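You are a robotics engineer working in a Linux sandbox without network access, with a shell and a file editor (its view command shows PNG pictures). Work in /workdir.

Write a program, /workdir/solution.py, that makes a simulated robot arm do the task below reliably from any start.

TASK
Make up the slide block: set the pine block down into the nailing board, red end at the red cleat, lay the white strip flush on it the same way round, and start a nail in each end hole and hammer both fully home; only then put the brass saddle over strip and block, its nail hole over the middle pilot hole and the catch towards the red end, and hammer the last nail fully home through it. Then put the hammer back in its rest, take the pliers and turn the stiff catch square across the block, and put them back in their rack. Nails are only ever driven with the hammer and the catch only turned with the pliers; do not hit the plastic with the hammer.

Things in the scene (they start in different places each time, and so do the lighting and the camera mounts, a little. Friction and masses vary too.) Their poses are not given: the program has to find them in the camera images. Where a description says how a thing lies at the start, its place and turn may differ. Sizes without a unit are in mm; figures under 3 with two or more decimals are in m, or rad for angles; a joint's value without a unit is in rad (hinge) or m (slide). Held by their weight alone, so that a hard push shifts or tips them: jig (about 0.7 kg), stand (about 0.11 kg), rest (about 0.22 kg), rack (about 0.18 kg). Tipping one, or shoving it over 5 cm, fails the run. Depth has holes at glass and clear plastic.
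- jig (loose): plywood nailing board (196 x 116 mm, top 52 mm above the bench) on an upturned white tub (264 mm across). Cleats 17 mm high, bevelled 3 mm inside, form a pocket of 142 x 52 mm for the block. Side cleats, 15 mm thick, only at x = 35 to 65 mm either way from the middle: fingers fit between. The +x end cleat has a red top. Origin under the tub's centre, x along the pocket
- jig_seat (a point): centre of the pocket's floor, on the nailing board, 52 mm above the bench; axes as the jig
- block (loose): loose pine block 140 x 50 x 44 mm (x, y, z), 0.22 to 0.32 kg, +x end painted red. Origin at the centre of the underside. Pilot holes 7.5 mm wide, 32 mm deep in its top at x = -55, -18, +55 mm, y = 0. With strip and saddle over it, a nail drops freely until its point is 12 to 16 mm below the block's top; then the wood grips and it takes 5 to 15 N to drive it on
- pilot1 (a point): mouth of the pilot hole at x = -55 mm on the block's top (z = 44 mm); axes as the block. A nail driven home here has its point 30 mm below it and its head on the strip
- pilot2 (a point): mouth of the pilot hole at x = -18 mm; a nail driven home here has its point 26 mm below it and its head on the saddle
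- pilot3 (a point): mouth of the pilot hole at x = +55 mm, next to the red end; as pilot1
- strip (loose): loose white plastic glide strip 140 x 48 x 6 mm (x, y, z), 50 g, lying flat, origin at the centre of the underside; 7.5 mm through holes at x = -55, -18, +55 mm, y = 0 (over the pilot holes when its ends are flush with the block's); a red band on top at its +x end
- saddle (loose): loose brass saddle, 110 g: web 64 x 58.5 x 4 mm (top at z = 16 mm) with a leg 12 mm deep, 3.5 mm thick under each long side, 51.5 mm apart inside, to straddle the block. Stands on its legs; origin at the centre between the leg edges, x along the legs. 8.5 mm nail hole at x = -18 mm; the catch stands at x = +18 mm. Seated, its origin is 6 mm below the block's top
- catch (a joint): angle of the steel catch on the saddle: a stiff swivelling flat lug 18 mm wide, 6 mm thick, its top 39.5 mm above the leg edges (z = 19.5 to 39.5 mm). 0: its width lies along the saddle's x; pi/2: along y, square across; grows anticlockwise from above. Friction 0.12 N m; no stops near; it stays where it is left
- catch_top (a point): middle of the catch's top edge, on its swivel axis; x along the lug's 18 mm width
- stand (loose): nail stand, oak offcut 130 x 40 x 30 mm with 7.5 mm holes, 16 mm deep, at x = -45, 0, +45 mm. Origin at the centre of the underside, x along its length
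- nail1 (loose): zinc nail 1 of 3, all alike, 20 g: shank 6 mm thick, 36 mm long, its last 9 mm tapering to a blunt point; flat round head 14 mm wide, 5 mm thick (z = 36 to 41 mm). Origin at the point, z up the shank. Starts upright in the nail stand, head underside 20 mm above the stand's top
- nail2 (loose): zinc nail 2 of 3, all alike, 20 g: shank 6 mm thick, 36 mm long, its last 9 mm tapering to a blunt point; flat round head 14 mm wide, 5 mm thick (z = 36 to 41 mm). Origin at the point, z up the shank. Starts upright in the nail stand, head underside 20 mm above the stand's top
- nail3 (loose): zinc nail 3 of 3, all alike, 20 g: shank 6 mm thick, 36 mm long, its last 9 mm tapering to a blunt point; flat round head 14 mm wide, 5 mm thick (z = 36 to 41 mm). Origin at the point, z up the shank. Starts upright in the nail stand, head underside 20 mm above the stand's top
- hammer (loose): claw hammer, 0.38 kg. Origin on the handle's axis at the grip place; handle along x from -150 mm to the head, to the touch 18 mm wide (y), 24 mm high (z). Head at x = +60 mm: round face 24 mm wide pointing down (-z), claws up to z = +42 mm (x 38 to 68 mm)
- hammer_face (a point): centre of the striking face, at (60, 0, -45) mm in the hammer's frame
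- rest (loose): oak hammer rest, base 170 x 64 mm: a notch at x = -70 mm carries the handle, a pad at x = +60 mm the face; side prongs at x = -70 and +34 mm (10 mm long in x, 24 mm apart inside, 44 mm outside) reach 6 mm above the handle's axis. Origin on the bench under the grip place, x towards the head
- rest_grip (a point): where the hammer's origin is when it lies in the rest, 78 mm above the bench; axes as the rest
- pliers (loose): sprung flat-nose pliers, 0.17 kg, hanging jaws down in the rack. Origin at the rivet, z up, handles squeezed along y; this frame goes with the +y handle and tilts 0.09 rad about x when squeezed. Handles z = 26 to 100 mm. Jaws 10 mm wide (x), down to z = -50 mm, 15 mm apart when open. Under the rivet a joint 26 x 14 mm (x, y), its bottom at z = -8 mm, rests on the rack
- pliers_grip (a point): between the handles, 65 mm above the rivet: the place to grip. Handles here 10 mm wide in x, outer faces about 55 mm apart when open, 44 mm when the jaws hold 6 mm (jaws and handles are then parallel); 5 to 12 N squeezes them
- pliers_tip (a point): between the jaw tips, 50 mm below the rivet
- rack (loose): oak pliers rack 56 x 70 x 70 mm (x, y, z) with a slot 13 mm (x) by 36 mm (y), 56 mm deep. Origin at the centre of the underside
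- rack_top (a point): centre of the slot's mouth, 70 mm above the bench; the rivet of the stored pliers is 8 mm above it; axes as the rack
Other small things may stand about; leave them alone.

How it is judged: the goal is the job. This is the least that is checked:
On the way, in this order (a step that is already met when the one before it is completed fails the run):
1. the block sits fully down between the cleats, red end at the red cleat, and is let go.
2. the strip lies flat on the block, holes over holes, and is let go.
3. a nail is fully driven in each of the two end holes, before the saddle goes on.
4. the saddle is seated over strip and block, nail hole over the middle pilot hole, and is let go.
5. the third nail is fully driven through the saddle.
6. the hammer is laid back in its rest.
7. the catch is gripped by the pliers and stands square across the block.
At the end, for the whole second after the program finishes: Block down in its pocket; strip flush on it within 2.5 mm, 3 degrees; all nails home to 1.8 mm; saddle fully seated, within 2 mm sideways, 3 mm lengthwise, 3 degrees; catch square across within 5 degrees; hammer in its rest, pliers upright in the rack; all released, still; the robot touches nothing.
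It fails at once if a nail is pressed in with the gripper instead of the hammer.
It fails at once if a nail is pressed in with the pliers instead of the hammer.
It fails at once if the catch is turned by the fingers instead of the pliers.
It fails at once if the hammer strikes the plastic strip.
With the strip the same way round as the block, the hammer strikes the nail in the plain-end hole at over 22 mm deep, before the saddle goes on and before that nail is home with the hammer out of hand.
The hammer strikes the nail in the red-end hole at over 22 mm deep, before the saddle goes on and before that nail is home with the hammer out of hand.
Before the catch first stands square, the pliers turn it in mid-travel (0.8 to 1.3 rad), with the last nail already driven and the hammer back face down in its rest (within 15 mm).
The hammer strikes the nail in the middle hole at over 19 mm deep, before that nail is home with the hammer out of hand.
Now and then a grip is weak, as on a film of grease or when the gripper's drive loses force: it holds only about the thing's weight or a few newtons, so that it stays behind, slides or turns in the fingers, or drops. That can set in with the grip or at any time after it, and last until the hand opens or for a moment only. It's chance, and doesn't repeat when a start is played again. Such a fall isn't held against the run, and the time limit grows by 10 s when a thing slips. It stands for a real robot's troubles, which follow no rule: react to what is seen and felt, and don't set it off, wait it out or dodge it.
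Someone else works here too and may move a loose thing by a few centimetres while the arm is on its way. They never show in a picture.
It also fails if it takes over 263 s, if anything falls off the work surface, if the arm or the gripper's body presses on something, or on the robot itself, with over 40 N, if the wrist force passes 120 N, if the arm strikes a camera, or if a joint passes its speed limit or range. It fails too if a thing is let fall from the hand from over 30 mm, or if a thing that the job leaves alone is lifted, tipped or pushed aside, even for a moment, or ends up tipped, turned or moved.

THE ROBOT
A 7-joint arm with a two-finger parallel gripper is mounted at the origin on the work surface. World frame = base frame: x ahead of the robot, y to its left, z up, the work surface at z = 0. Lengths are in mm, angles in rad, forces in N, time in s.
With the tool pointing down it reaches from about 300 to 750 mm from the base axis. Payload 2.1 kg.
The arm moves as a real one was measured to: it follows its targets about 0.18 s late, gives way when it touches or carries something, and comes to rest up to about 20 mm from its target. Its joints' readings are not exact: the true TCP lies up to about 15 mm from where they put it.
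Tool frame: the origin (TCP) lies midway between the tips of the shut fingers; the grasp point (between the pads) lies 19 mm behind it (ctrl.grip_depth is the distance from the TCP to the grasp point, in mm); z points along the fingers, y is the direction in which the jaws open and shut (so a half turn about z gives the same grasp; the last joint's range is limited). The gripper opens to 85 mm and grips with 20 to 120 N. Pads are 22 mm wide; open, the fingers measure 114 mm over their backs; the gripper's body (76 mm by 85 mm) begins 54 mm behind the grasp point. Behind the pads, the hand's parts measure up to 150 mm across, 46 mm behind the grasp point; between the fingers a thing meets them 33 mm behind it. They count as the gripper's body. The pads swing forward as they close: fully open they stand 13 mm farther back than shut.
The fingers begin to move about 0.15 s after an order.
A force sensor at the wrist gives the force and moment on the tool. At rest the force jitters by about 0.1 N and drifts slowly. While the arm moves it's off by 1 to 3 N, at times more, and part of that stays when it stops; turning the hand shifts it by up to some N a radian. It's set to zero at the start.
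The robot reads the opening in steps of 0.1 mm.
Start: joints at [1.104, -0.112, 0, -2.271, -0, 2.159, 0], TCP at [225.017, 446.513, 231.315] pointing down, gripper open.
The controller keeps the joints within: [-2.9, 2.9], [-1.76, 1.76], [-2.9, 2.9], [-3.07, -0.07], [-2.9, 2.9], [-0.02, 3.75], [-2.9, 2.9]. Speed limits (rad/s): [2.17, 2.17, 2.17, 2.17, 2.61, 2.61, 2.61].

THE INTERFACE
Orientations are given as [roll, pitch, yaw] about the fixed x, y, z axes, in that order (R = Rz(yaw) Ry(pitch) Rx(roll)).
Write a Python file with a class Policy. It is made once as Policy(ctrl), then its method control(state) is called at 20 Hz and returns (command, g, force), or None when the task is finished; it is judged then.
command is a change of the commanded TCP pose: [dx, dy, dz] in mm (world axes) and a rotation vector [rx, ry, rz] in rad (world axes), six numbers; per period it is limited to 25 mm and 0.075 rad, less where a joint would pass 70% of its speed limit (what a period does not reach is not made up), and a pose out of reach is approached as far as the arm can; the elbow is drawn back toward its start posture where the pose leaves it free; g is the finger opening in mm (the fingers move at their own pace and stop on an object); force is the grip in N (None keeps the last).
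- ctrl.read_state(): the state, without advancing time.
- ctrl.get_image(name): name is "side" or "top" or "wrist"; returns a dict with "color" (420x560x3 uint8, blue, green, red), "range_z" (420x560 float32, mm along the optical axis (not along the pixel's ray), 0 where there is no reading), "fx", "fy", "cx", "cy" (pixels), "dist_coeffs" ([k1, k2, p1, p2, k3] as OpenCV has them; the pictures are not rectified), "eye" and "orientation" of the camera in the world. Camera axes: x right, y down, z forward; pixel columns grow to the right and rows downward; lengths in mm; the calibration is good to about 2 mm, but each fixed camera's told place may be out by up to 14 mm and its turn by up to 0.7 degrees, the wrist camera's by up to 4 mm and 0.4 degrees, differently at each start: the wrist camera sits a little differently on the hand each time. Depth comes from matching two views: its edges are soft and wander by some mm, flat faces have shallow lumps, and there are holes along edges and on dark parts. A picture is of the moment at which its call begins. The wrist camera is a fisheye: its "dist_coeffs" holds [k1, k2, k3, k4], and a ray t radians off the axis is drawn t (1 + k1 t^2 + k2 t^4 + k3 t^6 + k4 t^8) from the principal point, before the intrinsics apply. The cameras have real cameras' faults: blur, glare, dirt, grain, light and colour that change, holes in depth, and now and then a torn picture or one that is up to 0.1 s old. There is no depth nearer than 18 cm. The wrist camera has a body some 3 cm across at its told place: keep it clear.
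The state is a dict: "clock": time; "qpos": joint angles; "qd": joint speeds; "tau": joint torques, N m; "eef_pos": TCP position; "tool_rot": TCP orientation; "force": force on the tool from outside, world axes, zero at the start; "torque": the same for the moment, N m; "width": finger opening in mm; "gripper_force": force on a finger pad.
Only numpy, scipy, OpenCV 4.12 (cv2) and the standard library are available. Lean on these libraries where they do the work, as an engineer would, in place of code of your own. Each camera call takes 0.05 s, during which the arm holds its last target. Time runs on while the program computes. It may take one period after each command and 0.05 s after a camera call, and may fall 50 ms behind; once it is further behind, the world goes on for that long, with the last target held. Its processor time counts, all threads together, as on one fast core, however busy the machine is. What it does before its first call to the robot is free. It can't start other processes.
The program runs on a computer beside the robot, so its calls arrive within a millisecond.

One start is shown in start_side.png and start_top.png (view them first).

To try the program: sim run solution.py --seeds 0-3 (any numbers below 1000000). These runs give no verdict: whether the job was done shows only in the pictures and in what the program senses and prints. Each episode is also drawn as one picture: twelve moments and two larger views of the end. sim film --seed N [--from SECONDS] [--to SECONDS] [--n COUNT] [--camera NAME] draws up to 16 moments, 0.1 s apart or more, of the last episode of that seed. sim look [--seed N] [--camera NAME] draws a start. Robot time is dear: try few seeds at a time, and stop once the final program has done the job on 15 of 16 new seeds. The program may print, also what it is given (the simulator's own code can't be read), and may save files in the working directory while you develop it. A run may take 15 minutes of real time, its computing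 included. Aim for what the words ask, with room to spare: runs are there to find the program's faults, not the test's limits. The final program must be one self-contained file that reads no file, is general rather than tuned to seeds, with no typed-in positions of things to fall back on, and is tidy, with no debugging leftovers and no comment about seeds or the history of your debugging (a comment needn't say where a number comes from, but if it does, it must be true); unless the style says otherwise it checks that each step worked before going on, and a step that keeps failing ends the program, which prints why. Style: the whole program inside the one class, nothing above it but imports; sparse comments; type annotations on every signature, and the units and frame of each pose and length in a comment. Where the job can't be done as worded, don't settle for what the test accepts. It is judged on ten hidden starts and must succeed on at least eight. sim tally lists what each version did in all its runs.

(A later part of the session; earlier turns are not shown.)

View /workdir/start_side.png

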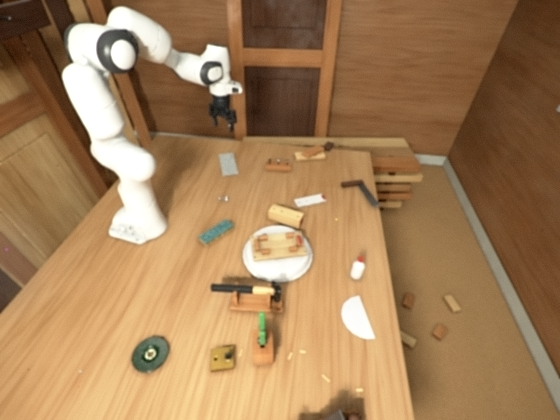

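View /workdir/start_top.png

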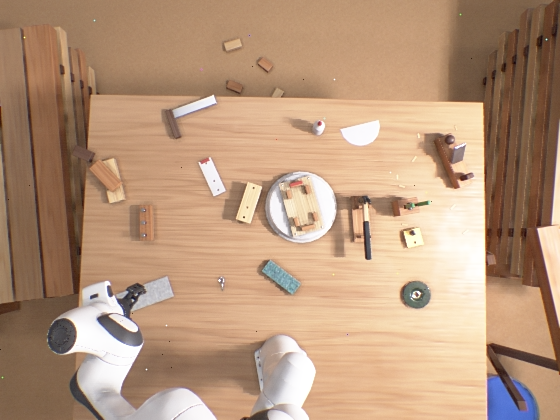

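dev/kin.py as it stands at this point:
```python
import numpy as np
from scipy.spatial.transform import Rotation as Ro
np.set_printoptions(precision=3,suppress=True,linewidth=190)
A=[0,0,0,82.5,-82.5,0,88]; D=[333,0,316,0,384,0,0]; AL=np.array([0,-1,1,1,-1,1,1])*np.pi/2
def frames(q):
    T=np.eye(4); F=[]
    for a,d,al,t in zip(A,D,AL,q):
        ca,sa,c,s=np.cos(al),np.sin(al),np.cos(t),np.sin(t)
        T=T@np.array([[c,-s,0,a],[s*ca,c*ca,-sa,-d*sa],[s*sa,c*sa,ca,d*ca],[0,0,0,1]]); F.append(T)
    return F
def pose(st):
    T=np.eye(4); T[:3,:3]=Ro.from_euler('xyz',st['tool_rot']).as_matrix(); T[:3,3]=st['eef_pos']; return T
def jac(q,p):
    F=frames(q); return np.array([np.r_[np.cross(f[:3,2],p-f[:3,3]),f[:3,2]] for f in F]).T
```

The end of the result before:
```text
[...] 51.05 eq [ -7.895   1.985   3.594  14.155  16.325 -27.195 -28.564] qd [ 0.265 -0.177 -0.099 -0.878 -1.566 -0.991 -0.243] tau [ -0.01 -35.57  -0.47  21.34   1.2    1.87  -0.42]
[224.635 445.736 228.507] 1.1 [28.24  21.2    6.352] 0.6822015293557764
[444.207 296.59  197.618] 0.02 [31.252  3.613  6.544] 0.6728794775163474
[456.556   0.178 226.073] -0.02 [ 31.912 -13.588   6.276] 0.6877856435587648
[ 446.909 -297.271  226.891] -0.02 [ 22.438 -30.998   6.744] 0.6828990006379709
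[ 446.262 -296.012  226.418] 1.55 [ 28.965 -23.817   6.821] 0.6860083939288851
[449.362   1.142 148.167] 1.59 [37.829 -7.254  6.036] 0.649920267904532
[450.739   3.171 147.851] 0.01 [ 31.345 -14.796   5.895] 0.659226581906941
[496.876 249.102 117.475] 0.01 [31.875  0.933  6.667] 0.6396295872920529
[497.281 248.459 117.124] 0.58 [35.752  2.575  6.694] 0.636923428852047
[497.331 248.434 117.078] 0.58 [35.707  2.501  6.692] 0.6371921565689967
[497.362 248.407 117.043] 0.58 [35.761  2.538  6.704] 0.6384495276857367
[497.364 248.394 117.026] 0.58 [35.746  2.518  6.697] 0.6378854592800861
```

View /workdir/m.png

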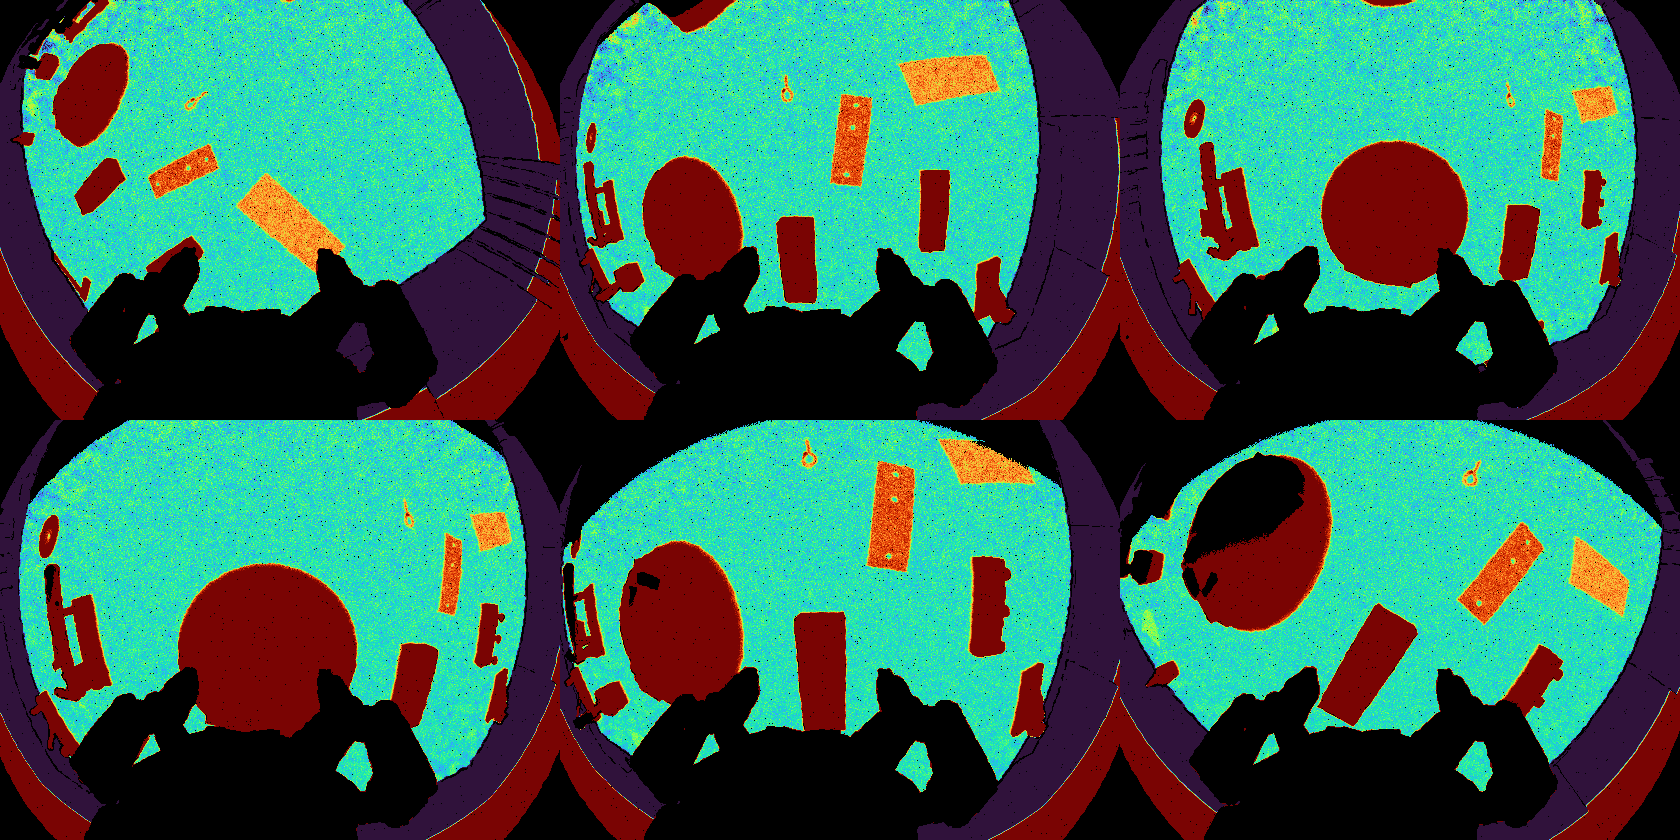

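```bash
cd /workdir; cat > dev/v3.py <<'E'
import pickle,sys; sys.path.insert(0,'dev')
from kin import *
import cv2
from scipy.optimize import least_squares
log,ims=pickle.load(open(sys.argv[1],'rb'))
def rays(im):
    u,v=np.meshgrid(np.arange(560.),np.arange(420.)); x=(u-im['cx'])/im['fx']; y=(v-im['cy'])/im['fy']; r=np.hypot(x,y)
    t=np.linspace(0,1.7,500); k=im['dist_coeffs']; th=np.interp(r,t*(1+k[0]*t**2+k[1]*t**4+k[2]*t**6+k[3]*t**8),t)
    s=np.tan(th)/r; return np.dstack([x*s,y*s,np.ones_like(x)]),th
def proj(im,P):
    r=np.hypot(P[...,0],P[...,1]); t=np.arctan2(r,P[...,2]); k=im['dist_coeffs']; s=t*(1+k[0]*t**2+k[1]*t**4+k[2]*t**6+k[3]*t**8)/r
    return P[...,0]*s*im['fx']+im['cx'],P[...,1]*s*im['fy']+im['cy']
def TT(v):
    T=np.eye(4); T[:3,:3]=Ro.from_rotvec(v[3:]).as_matrix(); T[:3,3]=v[:3]; return T
W=[(st,im) for n,st,im in ims if n=='wrist'][:int(sys.argv[2])]
V=[]
gx,gy=np.meshgrid(np.arange(100,800.),np.arange(-600,600.))
for st,im in W:
    r,th=rays(im); C=np.eye(4); C[:3,:3]=Ro.from_euler('xyz',im['orientation']).as_matrix(); C[:3,3]=im['eye']
    M=np.linalg.inv(pose(st))@C
    Pc=r*im['range_z'][...,None]; P=Pc@C[:3,:3].T+C[:3,3]
    m=(im['range_z']>0)&(th<0.9)&(abs(P[...,2])<20)
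    for k in (10,4,2,2):
        X=np.c_[P[m][:,:2],np.ones(m.sum())]; c=np.linalg.lstsq(X,P[m][:,2],rcond=None)[0]
        res=P[...,2]-(P[...,:2]@c[:2]+c[2]); m=(im['range_z']>0)&(th<0.9)&(abs(res)<k)
    n=np.array([-c[0],-c[1],1]); n/=np.linalg.norm(n); Rr=Ro.align_vectors([[0,0,1]],[n])[0].as_matrix()
    C2=C.copy(); C2[:3,:3]=Rr@C[:3,:3]; C2[2,3]=(C[2,3]-(C[:2,3]@c[:2]+c[2]))*n[2]
    G=(np.dstack([gx,gy,0*gx])-C2[:3,3])@C2[:3,:3]; u,v=proj(im,G); u=u.astype('f4');v=v.astype('f4')
    g=cv2.remap(cv2.cvtColor(im['color'],cv2.COLOR_BGR2GRAY).astype('f4'),u,v,cv2.INTER_CUBIC)
    mm=cv2.erode(cv2.morphologyEx(((im['range_z']>0)&(abs(res)<3)&(th<1.05)).astype('u1'),cv2.MORPH_CLOSE,np.ones((3,3))),np.ones((7,7)))
    mm=cv2.remap(mm,u,v,cv2.INTER_NEAREST)
    g=np.log(g.clip(1)); w=mm.astype('f4'); b=lambda a,s:cv2.GaussianBlur(a,(0,0),s)
    g=(b(g*w,1.5)/(b(w,1.5)+1e-6)-b(g*w,6)/(b(w,6)+1e-6))*w
    Pw=Pc@C2[:3,:3].T+C2[:3,3]
    V.append(dict(st=st,C=C2,g=g,m=mm,Pw=Pw,Pc=Pc,ok=(im['range_z']>0)&(th<1.15),res=res))
# landmarks: centroids of flat tops
def marks(v):
    out=[]
    for lo,hi in ((3.2,9),(36,50)):
        m=cv2.morphologyEx((v['ok']&(v['Pw'][...,2]>lo)&(v['Pw'][...,2]<hi)).astype('u1'),cv2.MORPH_OPEN,np.ones((3,3)))
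        n,l=cv2.connectedComponents(m)
        for i in range(1,n):
            p=v['Pw'][l==i][:,:2].astype('f4')
            if len(p)<200: continue
            (x,y),(a,b),t=cv2.minAreaRect(p)
            if abs(max(a,b)-140)<4 and abs(min(a,b)-49)<4: out.append((lo,x,y,a,b,t))
    return out
for v in V: print(v['st']['eef_pos'],np.round(marks(v),1).tolist())
def cam(x,q):
    T=frames(q+x[:7])[-1]@TT([0,0,280.4,0,0,0]); return T@M@TT(x[7:13])
def f(x):
    r=[]
    for v in V:
        C=cam(x,v['st']['qpos']); r+=list((C[2,:3]-v['C'][2,:3])/3e-4)+[(C[2,3]-v['C'][2,3]*(1+x[13]))/.1]
    return np.r_[r,x[:7]/.02,x[7:10]/3,x[10:13]/.005,x[13]/.005]
s=least_squares(f,np.zeros(14),x_scale='jac'); print(s.x*np.r_[[1e3]*7,1,1,1,1e3,1e3,1e3,1e3]); print(np.sqrt(np.diag(np.linalg.inv(s.jac.T@s.jac)))*np.r_[[1e3]*7,1,1,1,1e3,1e3,1e3,1e3]);print(s.fun[:-14].reshape(-1,4)*[.3,.3,.3,.1])
for v in V:
    D=cam(s.x,v['st']['qpos'])@np.linalg.inv(v['C']); print([(m[0],(D@[m[1],m[2],0,1])[:2]) for m in marks(v)])
E
python3 dev/v3.py dev/data/p1.pkl 9
```

```text
[224.635 445.736 228.507] [[3.2, 339.0, 329.9, 50.7, 142.9, 84.5]]
[444.207 296.59  197.618] [[3.2, 345.9, 329.1, 50.0, 142.6, 83.9]]
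[456.556   0.178 226.073] []
[ 446.909 -297.271  226.891] []
[ 446.262 -296.012  226.418] []
[449.362   1.142 148.167] []
[450.739   3.171 147.851] []
[496.876 249.102 117.475] [[3.2, 346.2, 329.3, 49.9, 141.8, 84.3]]
[497.281 248.459 117.124] [[3.2, 343.8, 330.3, 51.1, 142.9, 83.0]]
[  0.      2.668   1.091 -14.949   9.947 -13.739 -13.567  -1.259  -2.401  -1.654   0.516   6.987   1.525  -4.68 ]
[20.     0.785  0.86   4.411  0.369  4.17   9.291  1.992  1.69   0.871  0.144  1.35   4.669  2.173]
[[-0.013 -0.143 -0.036 -0.007]
 [-0.052  0.158  0.041 -0.019]
 [ 0.017 -0.254 -0.067 -0.078]
 [-0.215  0.049  0.011  0.015]
 [-0.204 -0.045 -0.019  0.079]
 [ 0.249  0.15   0.061 -0.017]
 [ 0.033 -0.197 -0.047 -0.013]
 [ 0.151  0.068  0.019  0.016]
 [ 0.006  0.21   0.057  0.021]]
[(3.2, array([336.138, 322.939]))]
[(3.2, array([336.894, 324.214]))]
[]
[]
[]
[]
[]
[(3.2, array([335.514, 324.264]))]
[(3.2, array([334.364, 323.949]))]
```

```bash
cd /workdir; cat > dev/dyn.py <<'E'
from kin import *
MS=[4.970684,0.646926,3.228604,3.587895,1.225946,1.666555,0.735522,1.0]
CM=[(0.003875,0.002081,-0.04762),(-0.003141,-0.02872,0.003495),(0.027518,0.039252,-0.066502),(-0.05317,0.104419,0.027454),(-0.011953,0.041065,-0.038437),(0.060149,-0.014117,-0.010517),(0.010517,-0.004252,0.061597),(0,0,0.16)]
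IN=[(0.70337,0.70661,0.009117),(0.007962,0.02811,0.025995),(0.037242,0.036155,0.01083),(0.025853,0.019552,0.028323),(0.035549,0.029474,0.008627),(0.001964,0.004354,0.005433),(0.012516,0.010027,0.004815),(.003,.003,.001)]
def cross(a,b): return np.stack([a[:,1]*b[:,2]-a[:,2]*b[:,1],a[:,2]*b[:,0]-a[:,0]*b[:,2],a[:,0]*b[:,1]-a[:,1]*b[:,0]],1)
def model(q):
    F=np.array(frames(q)); Z=F[:,:3,2]; O=F[:,:3,3]/1000; M=np.zeros((7,7)); g=np.zeros(7)
    for i,(m,c,I) in enumerate(zip(MS,CM,IN)):
        k=min(i,6); R=F[k,:3,:3]; p=O[k]+R@c; s=(np.arange(7)<=k)[:,None]
        Jv=cross(Z,p-O)*s; Jw=(Z*s)@R
        M+=m*Jv@Jv.T+(Jw*I)@Jw.T; g+=m*9.81*Jv[:,2]
    J=np.vstack([cross(Z,O[6]+.107*Z[6]-O).T,Z.T]); Jt=np.vstack([cross(Z,O[6]+.2804*Z[6]-O).T,Z.T])
    return M,g,J,Jt
KX=np.diag([400,400,400,15,15,15.]);DX=np.diag([37,37,37,2,2,2.]);KQ=np.diag([40,30,50,25,35,25,10.]);DQ=np.diag([4,6,5,5,3,2,1.])
def greg(q):
    F=np.array(frames(q)); Z=F[:,:3,2]; O=F[:,:3,3]/1000; cols=[]
    for k in range(1,7):
        s=(np.arange(7)<=k); cols.append(cross(Z,O[k]-O)[:,2]*s)
        for a in range(3): cols.append(cross(Z,np.tile(F[k,:3,a],(7,1)))[:,2]*s)
    return 9.81*np.array(cols).T
E
cat > dev/v4.py <<'E'
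import pickle,sys; sys.path.insert(0,'dev')
from dyn import *
from scipy.optimize import least_squares
log,ims=pickle.load(open('dev/data/p1.pkl','rb'))
t=np.array([l[0]['clock'] for l in log]); Q=np.array([l[0]['qpos'] for l in log]); QD=np.array([l[0]['qd'] for l in log]); TA=np.array([l[0]['tau'] for l in log])
E=[]
for st,p,R,g in log:
    E.append(np.r_[p/1000,Ro.from_matrix(R@np.diag([1,-1,-1.])).as_rotvec()])
E=np.array(E)
Ms=[model(q) for q in Q]; G=[greg(q) for q in Q]
def run(delay,tc,show=False):
    tt=np.arange(0,t[-1],.005); c=E[np.clip(np.searchsorted(t,tt-delay,side='right')-1,0,None)]
    for i in range(1,len(tt)): c[i]=c[i-1]+(c[i]-c[i-1])*(1-np.exp(-.005/tc))
    X=[];Y=[];N=[]
    for i,(st,p,R,g) in enumerate(log):
        cc=c[min(int(round(t[i]/.005)),len(tt)-1)]; T=pose(st); M,g,J,Jt=Ms[i]
        e=np.r_[cc[:3]-T[:3,3]/1000,(Ro.from_rotvec(cc[3:])*Ro.from_matrix(np.diag([1,-1,-1.])@T[:3,:3].T)).as_rotvec()]
        K=J.T@KX@J+KQ; Dm=J.T@DX@J+DQ; n=np.linalg.svd(Jt)[2][-1]; k=K@n; k/=np.linalg.norm(k); P=np.eye(7)-np.outer(k,k)
        X.append(P@G[i]); Y.append(P@(TA[i]-g-K@np.linalg.pinv(Jt)@e+Dm@QD[i]))
    X=np.vstack(X);Y=np.concatenate(Y); w=np.linalg.lstsq(X,Y,rcond=1e-4)[0]; r=(Y-X@w).reshape(-1,7)
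    return r,w
for d in (0,.02,.04,.06):
    for tc in (.001,.025,.05): print(d,tc,run(d,tc)[0].std(0))
r,w=run(.02,.025)
net=np.array([TA[i]-Ms[i][1]-G[i]@w for i in range(len(t))])
QDD=np.gradient(QD,t,axis=0)
fr=np.array([net[i]-(Ms[i][0]+.1*np.eye(7))@QDD[i] for i in range(len(t))])
img=np.full((800,1600,3),255,'u1')
import cv2
for j in range(7):
    ox,oy=200+400*(j%4),200+400*(j//4); cv2.line(img,(ox-200,oy),(ox+200,oy),(0,0,0)); cv2.line(img,(ox,oy-200),(ox,oy+200),(0,0,0))
    for k in (-1,1): cv2.line(img,(ox-200,oy+120*k),(ox+200,oy+120*k),(200,200,200))
    for a,b in zip(QD[:,j],fr[:,j]): cv2.circle(img,(int(ox+np.sign(a)*abs(a)**.5*200),int(oy-b*120)),1,(200,0,0))
    m=abs(QD[:,j])>.02; print(j,np.linalg.lstsq(np.c_[np.sign(QD[m,j]),QD[m,j],np.ones(m.sum()),QDD[m,j]],fr[m,j],rcond=None)[0])
cv2.imwrite('m.png',img)
E
python3 dev/v4.py
```

View /workdir/m.png

```text
0 0.001 [2.21  0.651 1.785 0.729 0.333 0.137 0.847]
0 0.025 [1.292 0.405 1.045 0.465 0.193 0.106 0.496]
0 0.05 [0.823 0.278 0.666 0.334 0.123 0.092 0.317]
0.02 0.001 [1.241 0.393 1.003 0.45  0.185 0.105 0.477]
0.02 0.025 [0.963 0.318 0.779 0.372 0.144 0.096 0.37 ]
0.02 0.05 [0.482 0.19  0.39  0.245 0.078 0.083 0.186]
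0.04 0.001 [1.241 0.393 1.003 0.45  0.185 0.105 0.477]
0.04 0.025 [0.623 0.228 0.504 0.281 0.096 0.087 0.24 ]
0.04 0.05 [0.135 0.109 0.109 0.165 0.057 0.076 0.054]
0.06 0.001 [0.276 0.144 0.224 0.195 0.06  0.079 0.106]
0.06 0.025 [0.116 0.107 0.093 0.16  0.057 0.076 0.043]
0.06 0.05 [0.382 0.116 0.306 0.143 0.098 0.072 0.147]
0 [ 0.716  0.768 -0.251  0.022]
1 [ 1.139 -0.392 -1.007  0.226]
2 [ 0.516  3.566 -0.405 -0.543]
3 [ 0.982  0.08   0.679 -0.067]
4 [ 0.641  0.793 -0.128 -0.028]
5 [ 0.52   1.235 -0.262  0.032]
6 [ 0.501  0.06   0.003 -0.057]
```

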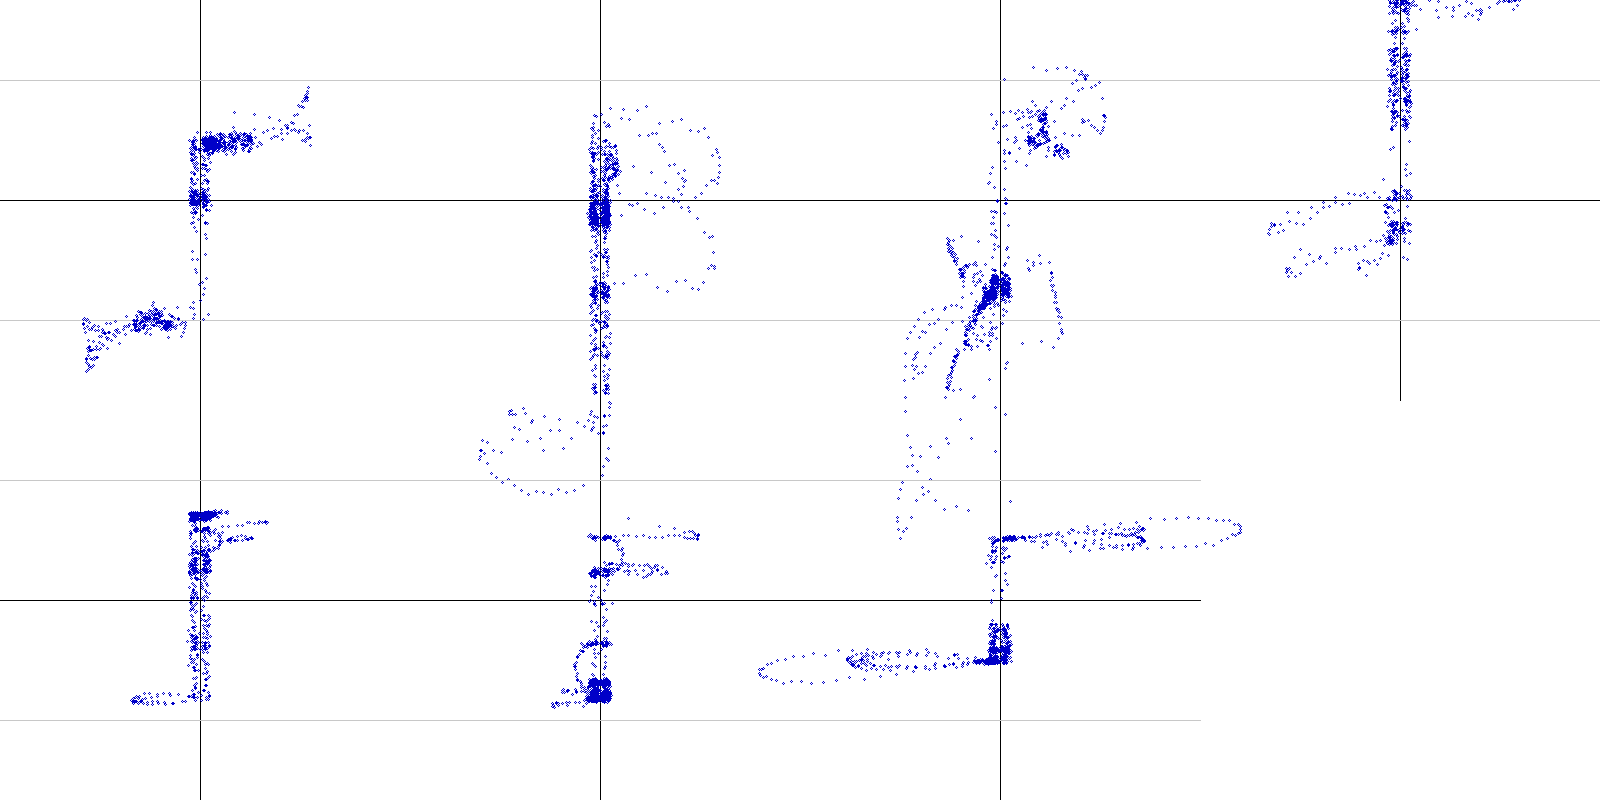

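```bash
cd /workdir; cat > dev/v5.py <<'E'
import pickle,sys; sys.path.insert(0,'dev')
from dyn import *
from scipy.optimize import least_squares
import cv2
log,ims=pickle.load(open(sys.argv[1],'rb'))
t=np.array([l[0]['clock'] for l in log]); Q=np.array([l[0]['qpos'] for l in log]); QD=np.array([l[0]['qd'] for l in log]); TA=np.array([l[0]['tau'] for l in log])
Ms=[model(q) for q in Q]; G=np.array([greg(q) for q in Q])
Q0=np.array([1.104,-0.112,0,-2.271,0,2.159,0])
def fk(q):
    T=frames(q)[-1].copy(); T[:3,3]+=280.4*T[:3,2]; return T
def replicate(al):
    q=Q[0].copy(); out=[]
    for st,p,R,g in log:
        for it in range(3):
            T=fk(q); J=jac(q,T[:3,3]); J[:3]/=1000; e=np.r_[(p-T[:3,3])/1000,Ro.from_matrix(R@T[:3,:3].T).as_rotvec()]
            P=np.linalg.pinv(J); q=q+P@e+(it==0)*al*(np.eye(7)-P@J)@(Q0-q)
        out.append(q)
    return np.array(out)
Ks=np.array([m[2].T@KX@m[2] for m in Ms]); Ds=np.array([m[2].T@DX@m[2] for m in Ms]); g0=np.array([m[1] for m in Ms])
def run(QC,delay,tc):
    tt=np.arange(0,t[-1]+.01,.005); c=QC[np.clip(np.searchsorted(t,tt+1e-6,side='right')-1,0,None)].copy()
    for i in range(1,len(tt)): c[i]=c[i-1]+(c[i]-c[i-1])*(1-np.exp(-.005/tc))
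    e=np.array([np.interp(t-delay,tt,c[:,j]) for j in range(7)]).T-Q
    cols=[np.einsum('nij,nj->ni',Ks,e),e@KQ,-np.einsum('nij,nj->ni',Ds,QD),-QD@DQ]
    X=np.concatenate([np.stack(cols,-1),G],-1).reshape(len(t)*7,-1); Y=(TA-g0).ravel()
    w=np.linalg.lstsq(X,Y,rcond=1e-5)[0]; return (Y-X@w).reshape(-1,7),w,e,np.stack(cols,-1)@w[:4]
for al in (.01,.015,.02,.025,.03,.05):
    QC=replicate(al); r,w,e,u=run(QC,.06,.025); print(al,r.std(0),w[:4])
    if al==.01 or r.std()<best[0]: best=(r.std(),QC)
QC=best[1]
for tc in (.001,.015,.025,.04,.06):
    s=least_squares(lambda x:run(QC,x[0],tc)[0].ravel(),[.085-tc],diff_step=1e-2); r,w,e,u=run(QC,s.x[0],tc); print(tc,s.x,r.std(0),w[:4])
    if tc==.001 or r.std()<b2[0]: b2=(r.std(),u)
u=b2[1]
QDD=np.gradient(QD,t,axis=0); Ma=np.array([Ms[i][0]@QDD[i] for i in range(len(t))])
img=np.full((800,1600,3),255,'u1')
for j in range(7):
    m=abs(QD[:,j])>.012; X=np.c_[np.sign(QD[:,j]),QD[:,j],np.ones(len(t)),QDD[:,j],Ma[:,j]]; c=np.linalg.lstsq(X[m],u[m,j],rcond=None)[0]; print(j,c,(u[m,j]-X[m]@c).std())
    ox,oy=200+400*(j%4),200+400*(j//4); cv2.line(img,(ox-200,oy),(ox+200,oy),(0,0,0)); cv2.line(img,(ox,oy-200),(ox,oy+200),(0,0,0))
    for k in (-2,-1,1,2): cv2.line(img,(ox-200,oy+70*k),(ox+200,oy+70*k),(200,200,200))
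    for a,b in zip(QD[:,j],u[:,j]-X[:,3:]@c[3:]): cv2.circle(img,(int(ox+np.sign(a)*abs(a)**.5*200),int(oy-b*70)),1,(200,0,0))
cv2.imwrite('m.png',img)
E
python3 dev/v5.py dev/data/p1.pkl
```

View /workdir/m.png

```text
0.01 [0.579 0.516 0.499 0.788 0.252 0.476 0.347] [ 0.17   0.007  0.186 -0.904]
0.015 [0.581 0.521 0.5   0.787 0.252 0.473 0.35 ] [ 0.152  0.007  0.167 -0.91 ]
0.02 [0.583 0.525 0.5   0.785 0.251 0.471 0.352] [ 0.139  0.007  0.152 -0.915]
0.025 [0.584 0.528 0.5   0.783 0.25  0.47  0.354] [ 0.129  0.007  0.141 -0.918]
0.03 [0.585 0.53  0.5   0.782 0.25  0.469 0.355] [ 0.122  0.007  0.133 -0.92 ]
0.05 [0.587 0.536 0.5   0.778 0.248 0.468 0.358] [ 0.107  0.008  0.116 -0.926]
0.001 [-0.017] [0.537 0.496 0.459 0.794 0.258 0.493 0.334] [ 0.206  0.007  0.434 -0.871]
0.015 [-0.295] [0.52  0.516 0.442 0.759 0.247 0.466 0.351] [ 0.097  0.007  0.4   -0.913]
0.025 [-0.294] [0.52  0.515 0.442 0.76  0.247 0.467 0.351] [ 0.099  0.007  0.403 -0.912]
0.04 [-0.302] [0.52  0.516 0.442 0.76  0.247 0.467 0.351] [ 0.099  0.007  0.402 -0.912]
0.06 [-0.32] [0.52  0.516 0.442 0.76  0.247 0.466 0.351] [ 0.098  0.007  0.398 -0.913]
0 [0.027 4.226 0.081 0.311 0.672] 0.17396768264505552
1 [ 0.245  5.5   -0.165 -0.315  0.501] 0.11613421796249074
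2 [-0.008  4.721 -0.225 -0.276  0.919] 0.1776729551404557
3 [-0.025  4.286  0.125  0.116  0.549] 0.11858207952464246
4 [-0.046  3.497 -0.01   0.018  2.597] 0.08177468034838196
5 [0.031 2.086 0.033 0.058 1.326] 0.028819375596143053
6 [ 0.072  0.754 -0.003  0.053 15.11 ] 0.05367056955245523
```

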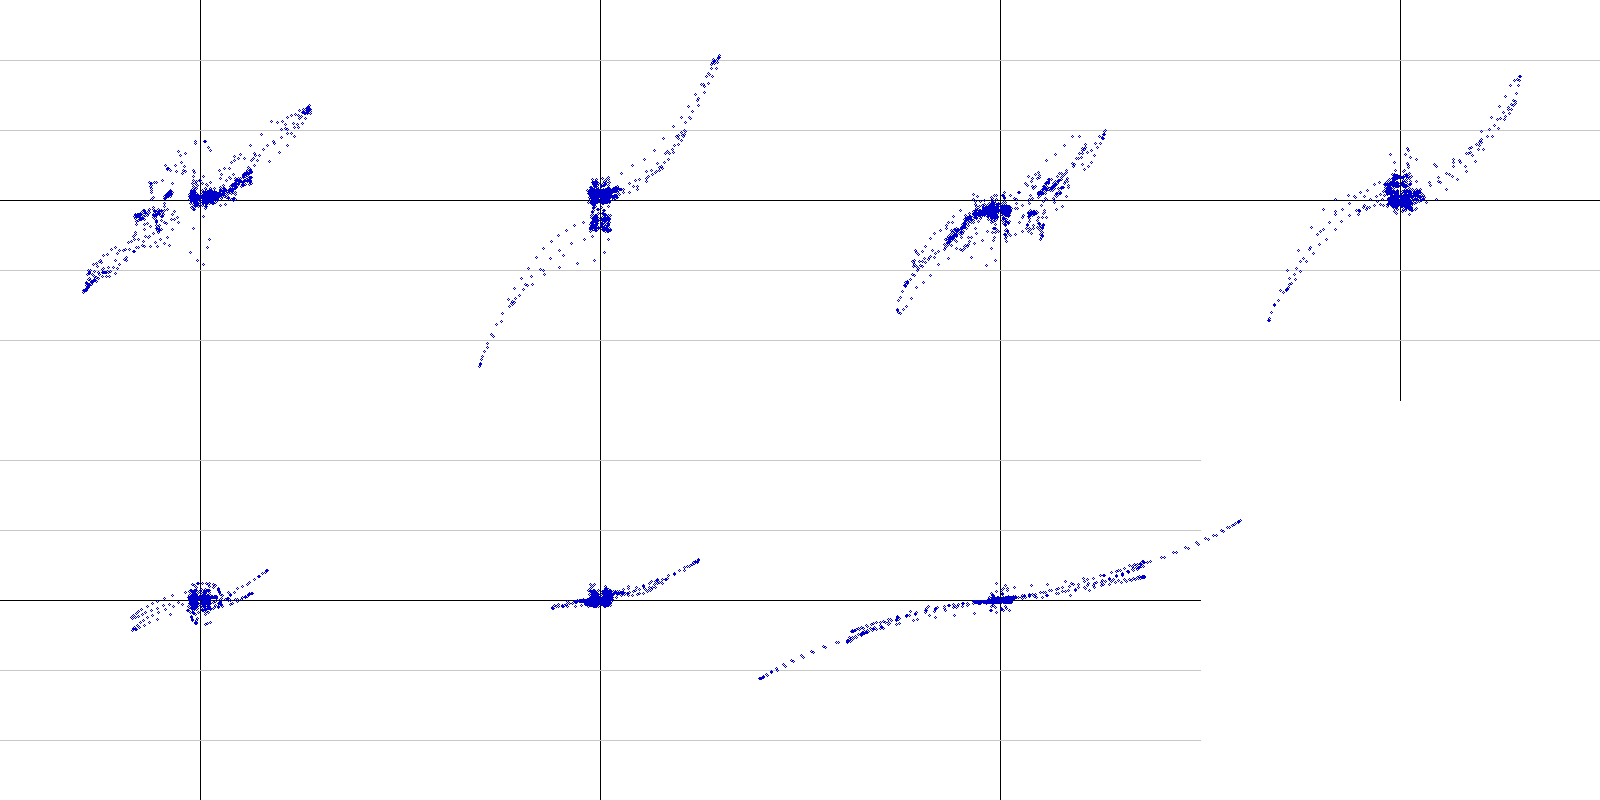

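```bash
cd /workdir; python3 - <<'E'
s=open('dev/v5.py').read()
s=s.replace("(np.eye(7)-P@J)@(Q0-q)","(np.eye(7)-P@J)@((Q0-q)*WN)").replace("def replicate(al):","def replicate(al,WN=np.array([0,0,1,0,0,0,0])):")
s=s.replace("for al in (.01,.015,.02,.025,.03,.05):","for al in (.01,.02,.03,.04,.045,.05,.06,.08,.1):")
open('dev/v5.py','w').write(s)
E
python3 dev/v5.py dev/data/p1.pkl
```

```text
0.01 [0.318 0.301 0.459 0.561 0.219 0.366 0.21 ] [ 1.151 -0.034  1.252 -0.4  ]
0.02 [0.356 0.272 0.46  0.446 0.205 0.356 0.216] [ 1.297 -0.074  1.416 -0.369]
0.03 [0.511 0.298 0.539 0.383 0.195 0.291 0.178] [ 1.142  0.123  1.271 -0.323]
0.04 [0.155 0.094 0.216 0.145 0.091 0.072 0.078] [0.989 0.766 1.018 0.832]
0.045 [0.22  0.129 0.286 0.215 0.135 0.163 0.132] [1.114 0.484 1.159 0.527]
0.05 [0.255 0.152 0.31  0.261 0.158 0.21  0.156] [1.163 0.349 1.218 0.356]
0.06 [0.29  0.174 0.328 0.309 0.18  0.25  0.176] [1.196 0.234 1.261 0.195]
0.08 [0.32  0.189 0.338 0.355 0.199 0.276 0.188] [1.206 0.158 1.278 0.077]
0.1 [0.335 0.196 0.344 0.381 0.208 0.285 0.193] [1.202 0.13  1.276 0.026]
0.001 [0.102] [0.151 0.09  0.219 0.139 0.089 0.069 0.074] [1.015 0.768 0.982 0.813]
0.015 [0.087] [0.151 0.09  0.219 0.139 0.089 0.069 0.074] [1.015 0.768 0.979 0.812]
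0.025 [0.074] [0.15  0.089 0.22  0.139 0.089 0.069 0.073] [1.015 0.768 0.971 0.807]
0.04 [0.054] [0.148 0.089 0.221 0.139 0.089 0.069 0.072] [1.012 0.769 0.953 0.797]
0.06 [0.046] [0.14  0.089 0.228 0.14  0.089 0.068 0.068] [1.008 0.77  0.872 0.752]
0 [ 0.751  0.717 -0.412  0.144  0.915] 0.1667038725239548
1 [ 1.03   0.414 -0.847  0.032  1.03 ] 0.13742863991837517
2 [ 0.728  0.952 -0.187 -0.128  1.094] 0.2894018769184365
3 [0.896 0.461 0.764 0.043 0.72 ] 0.10547136088400529
4 [ 0.541 -0.548 -0.081  0.182 -1.038] 0.06562332943152366
5 [ 0.402  1.54  -0.09  -0.075 -0.764] 0.1466333423283554
6 [ 0.458 -0.004 -0.059  0.039  3.311] 0.03586986277772116
```

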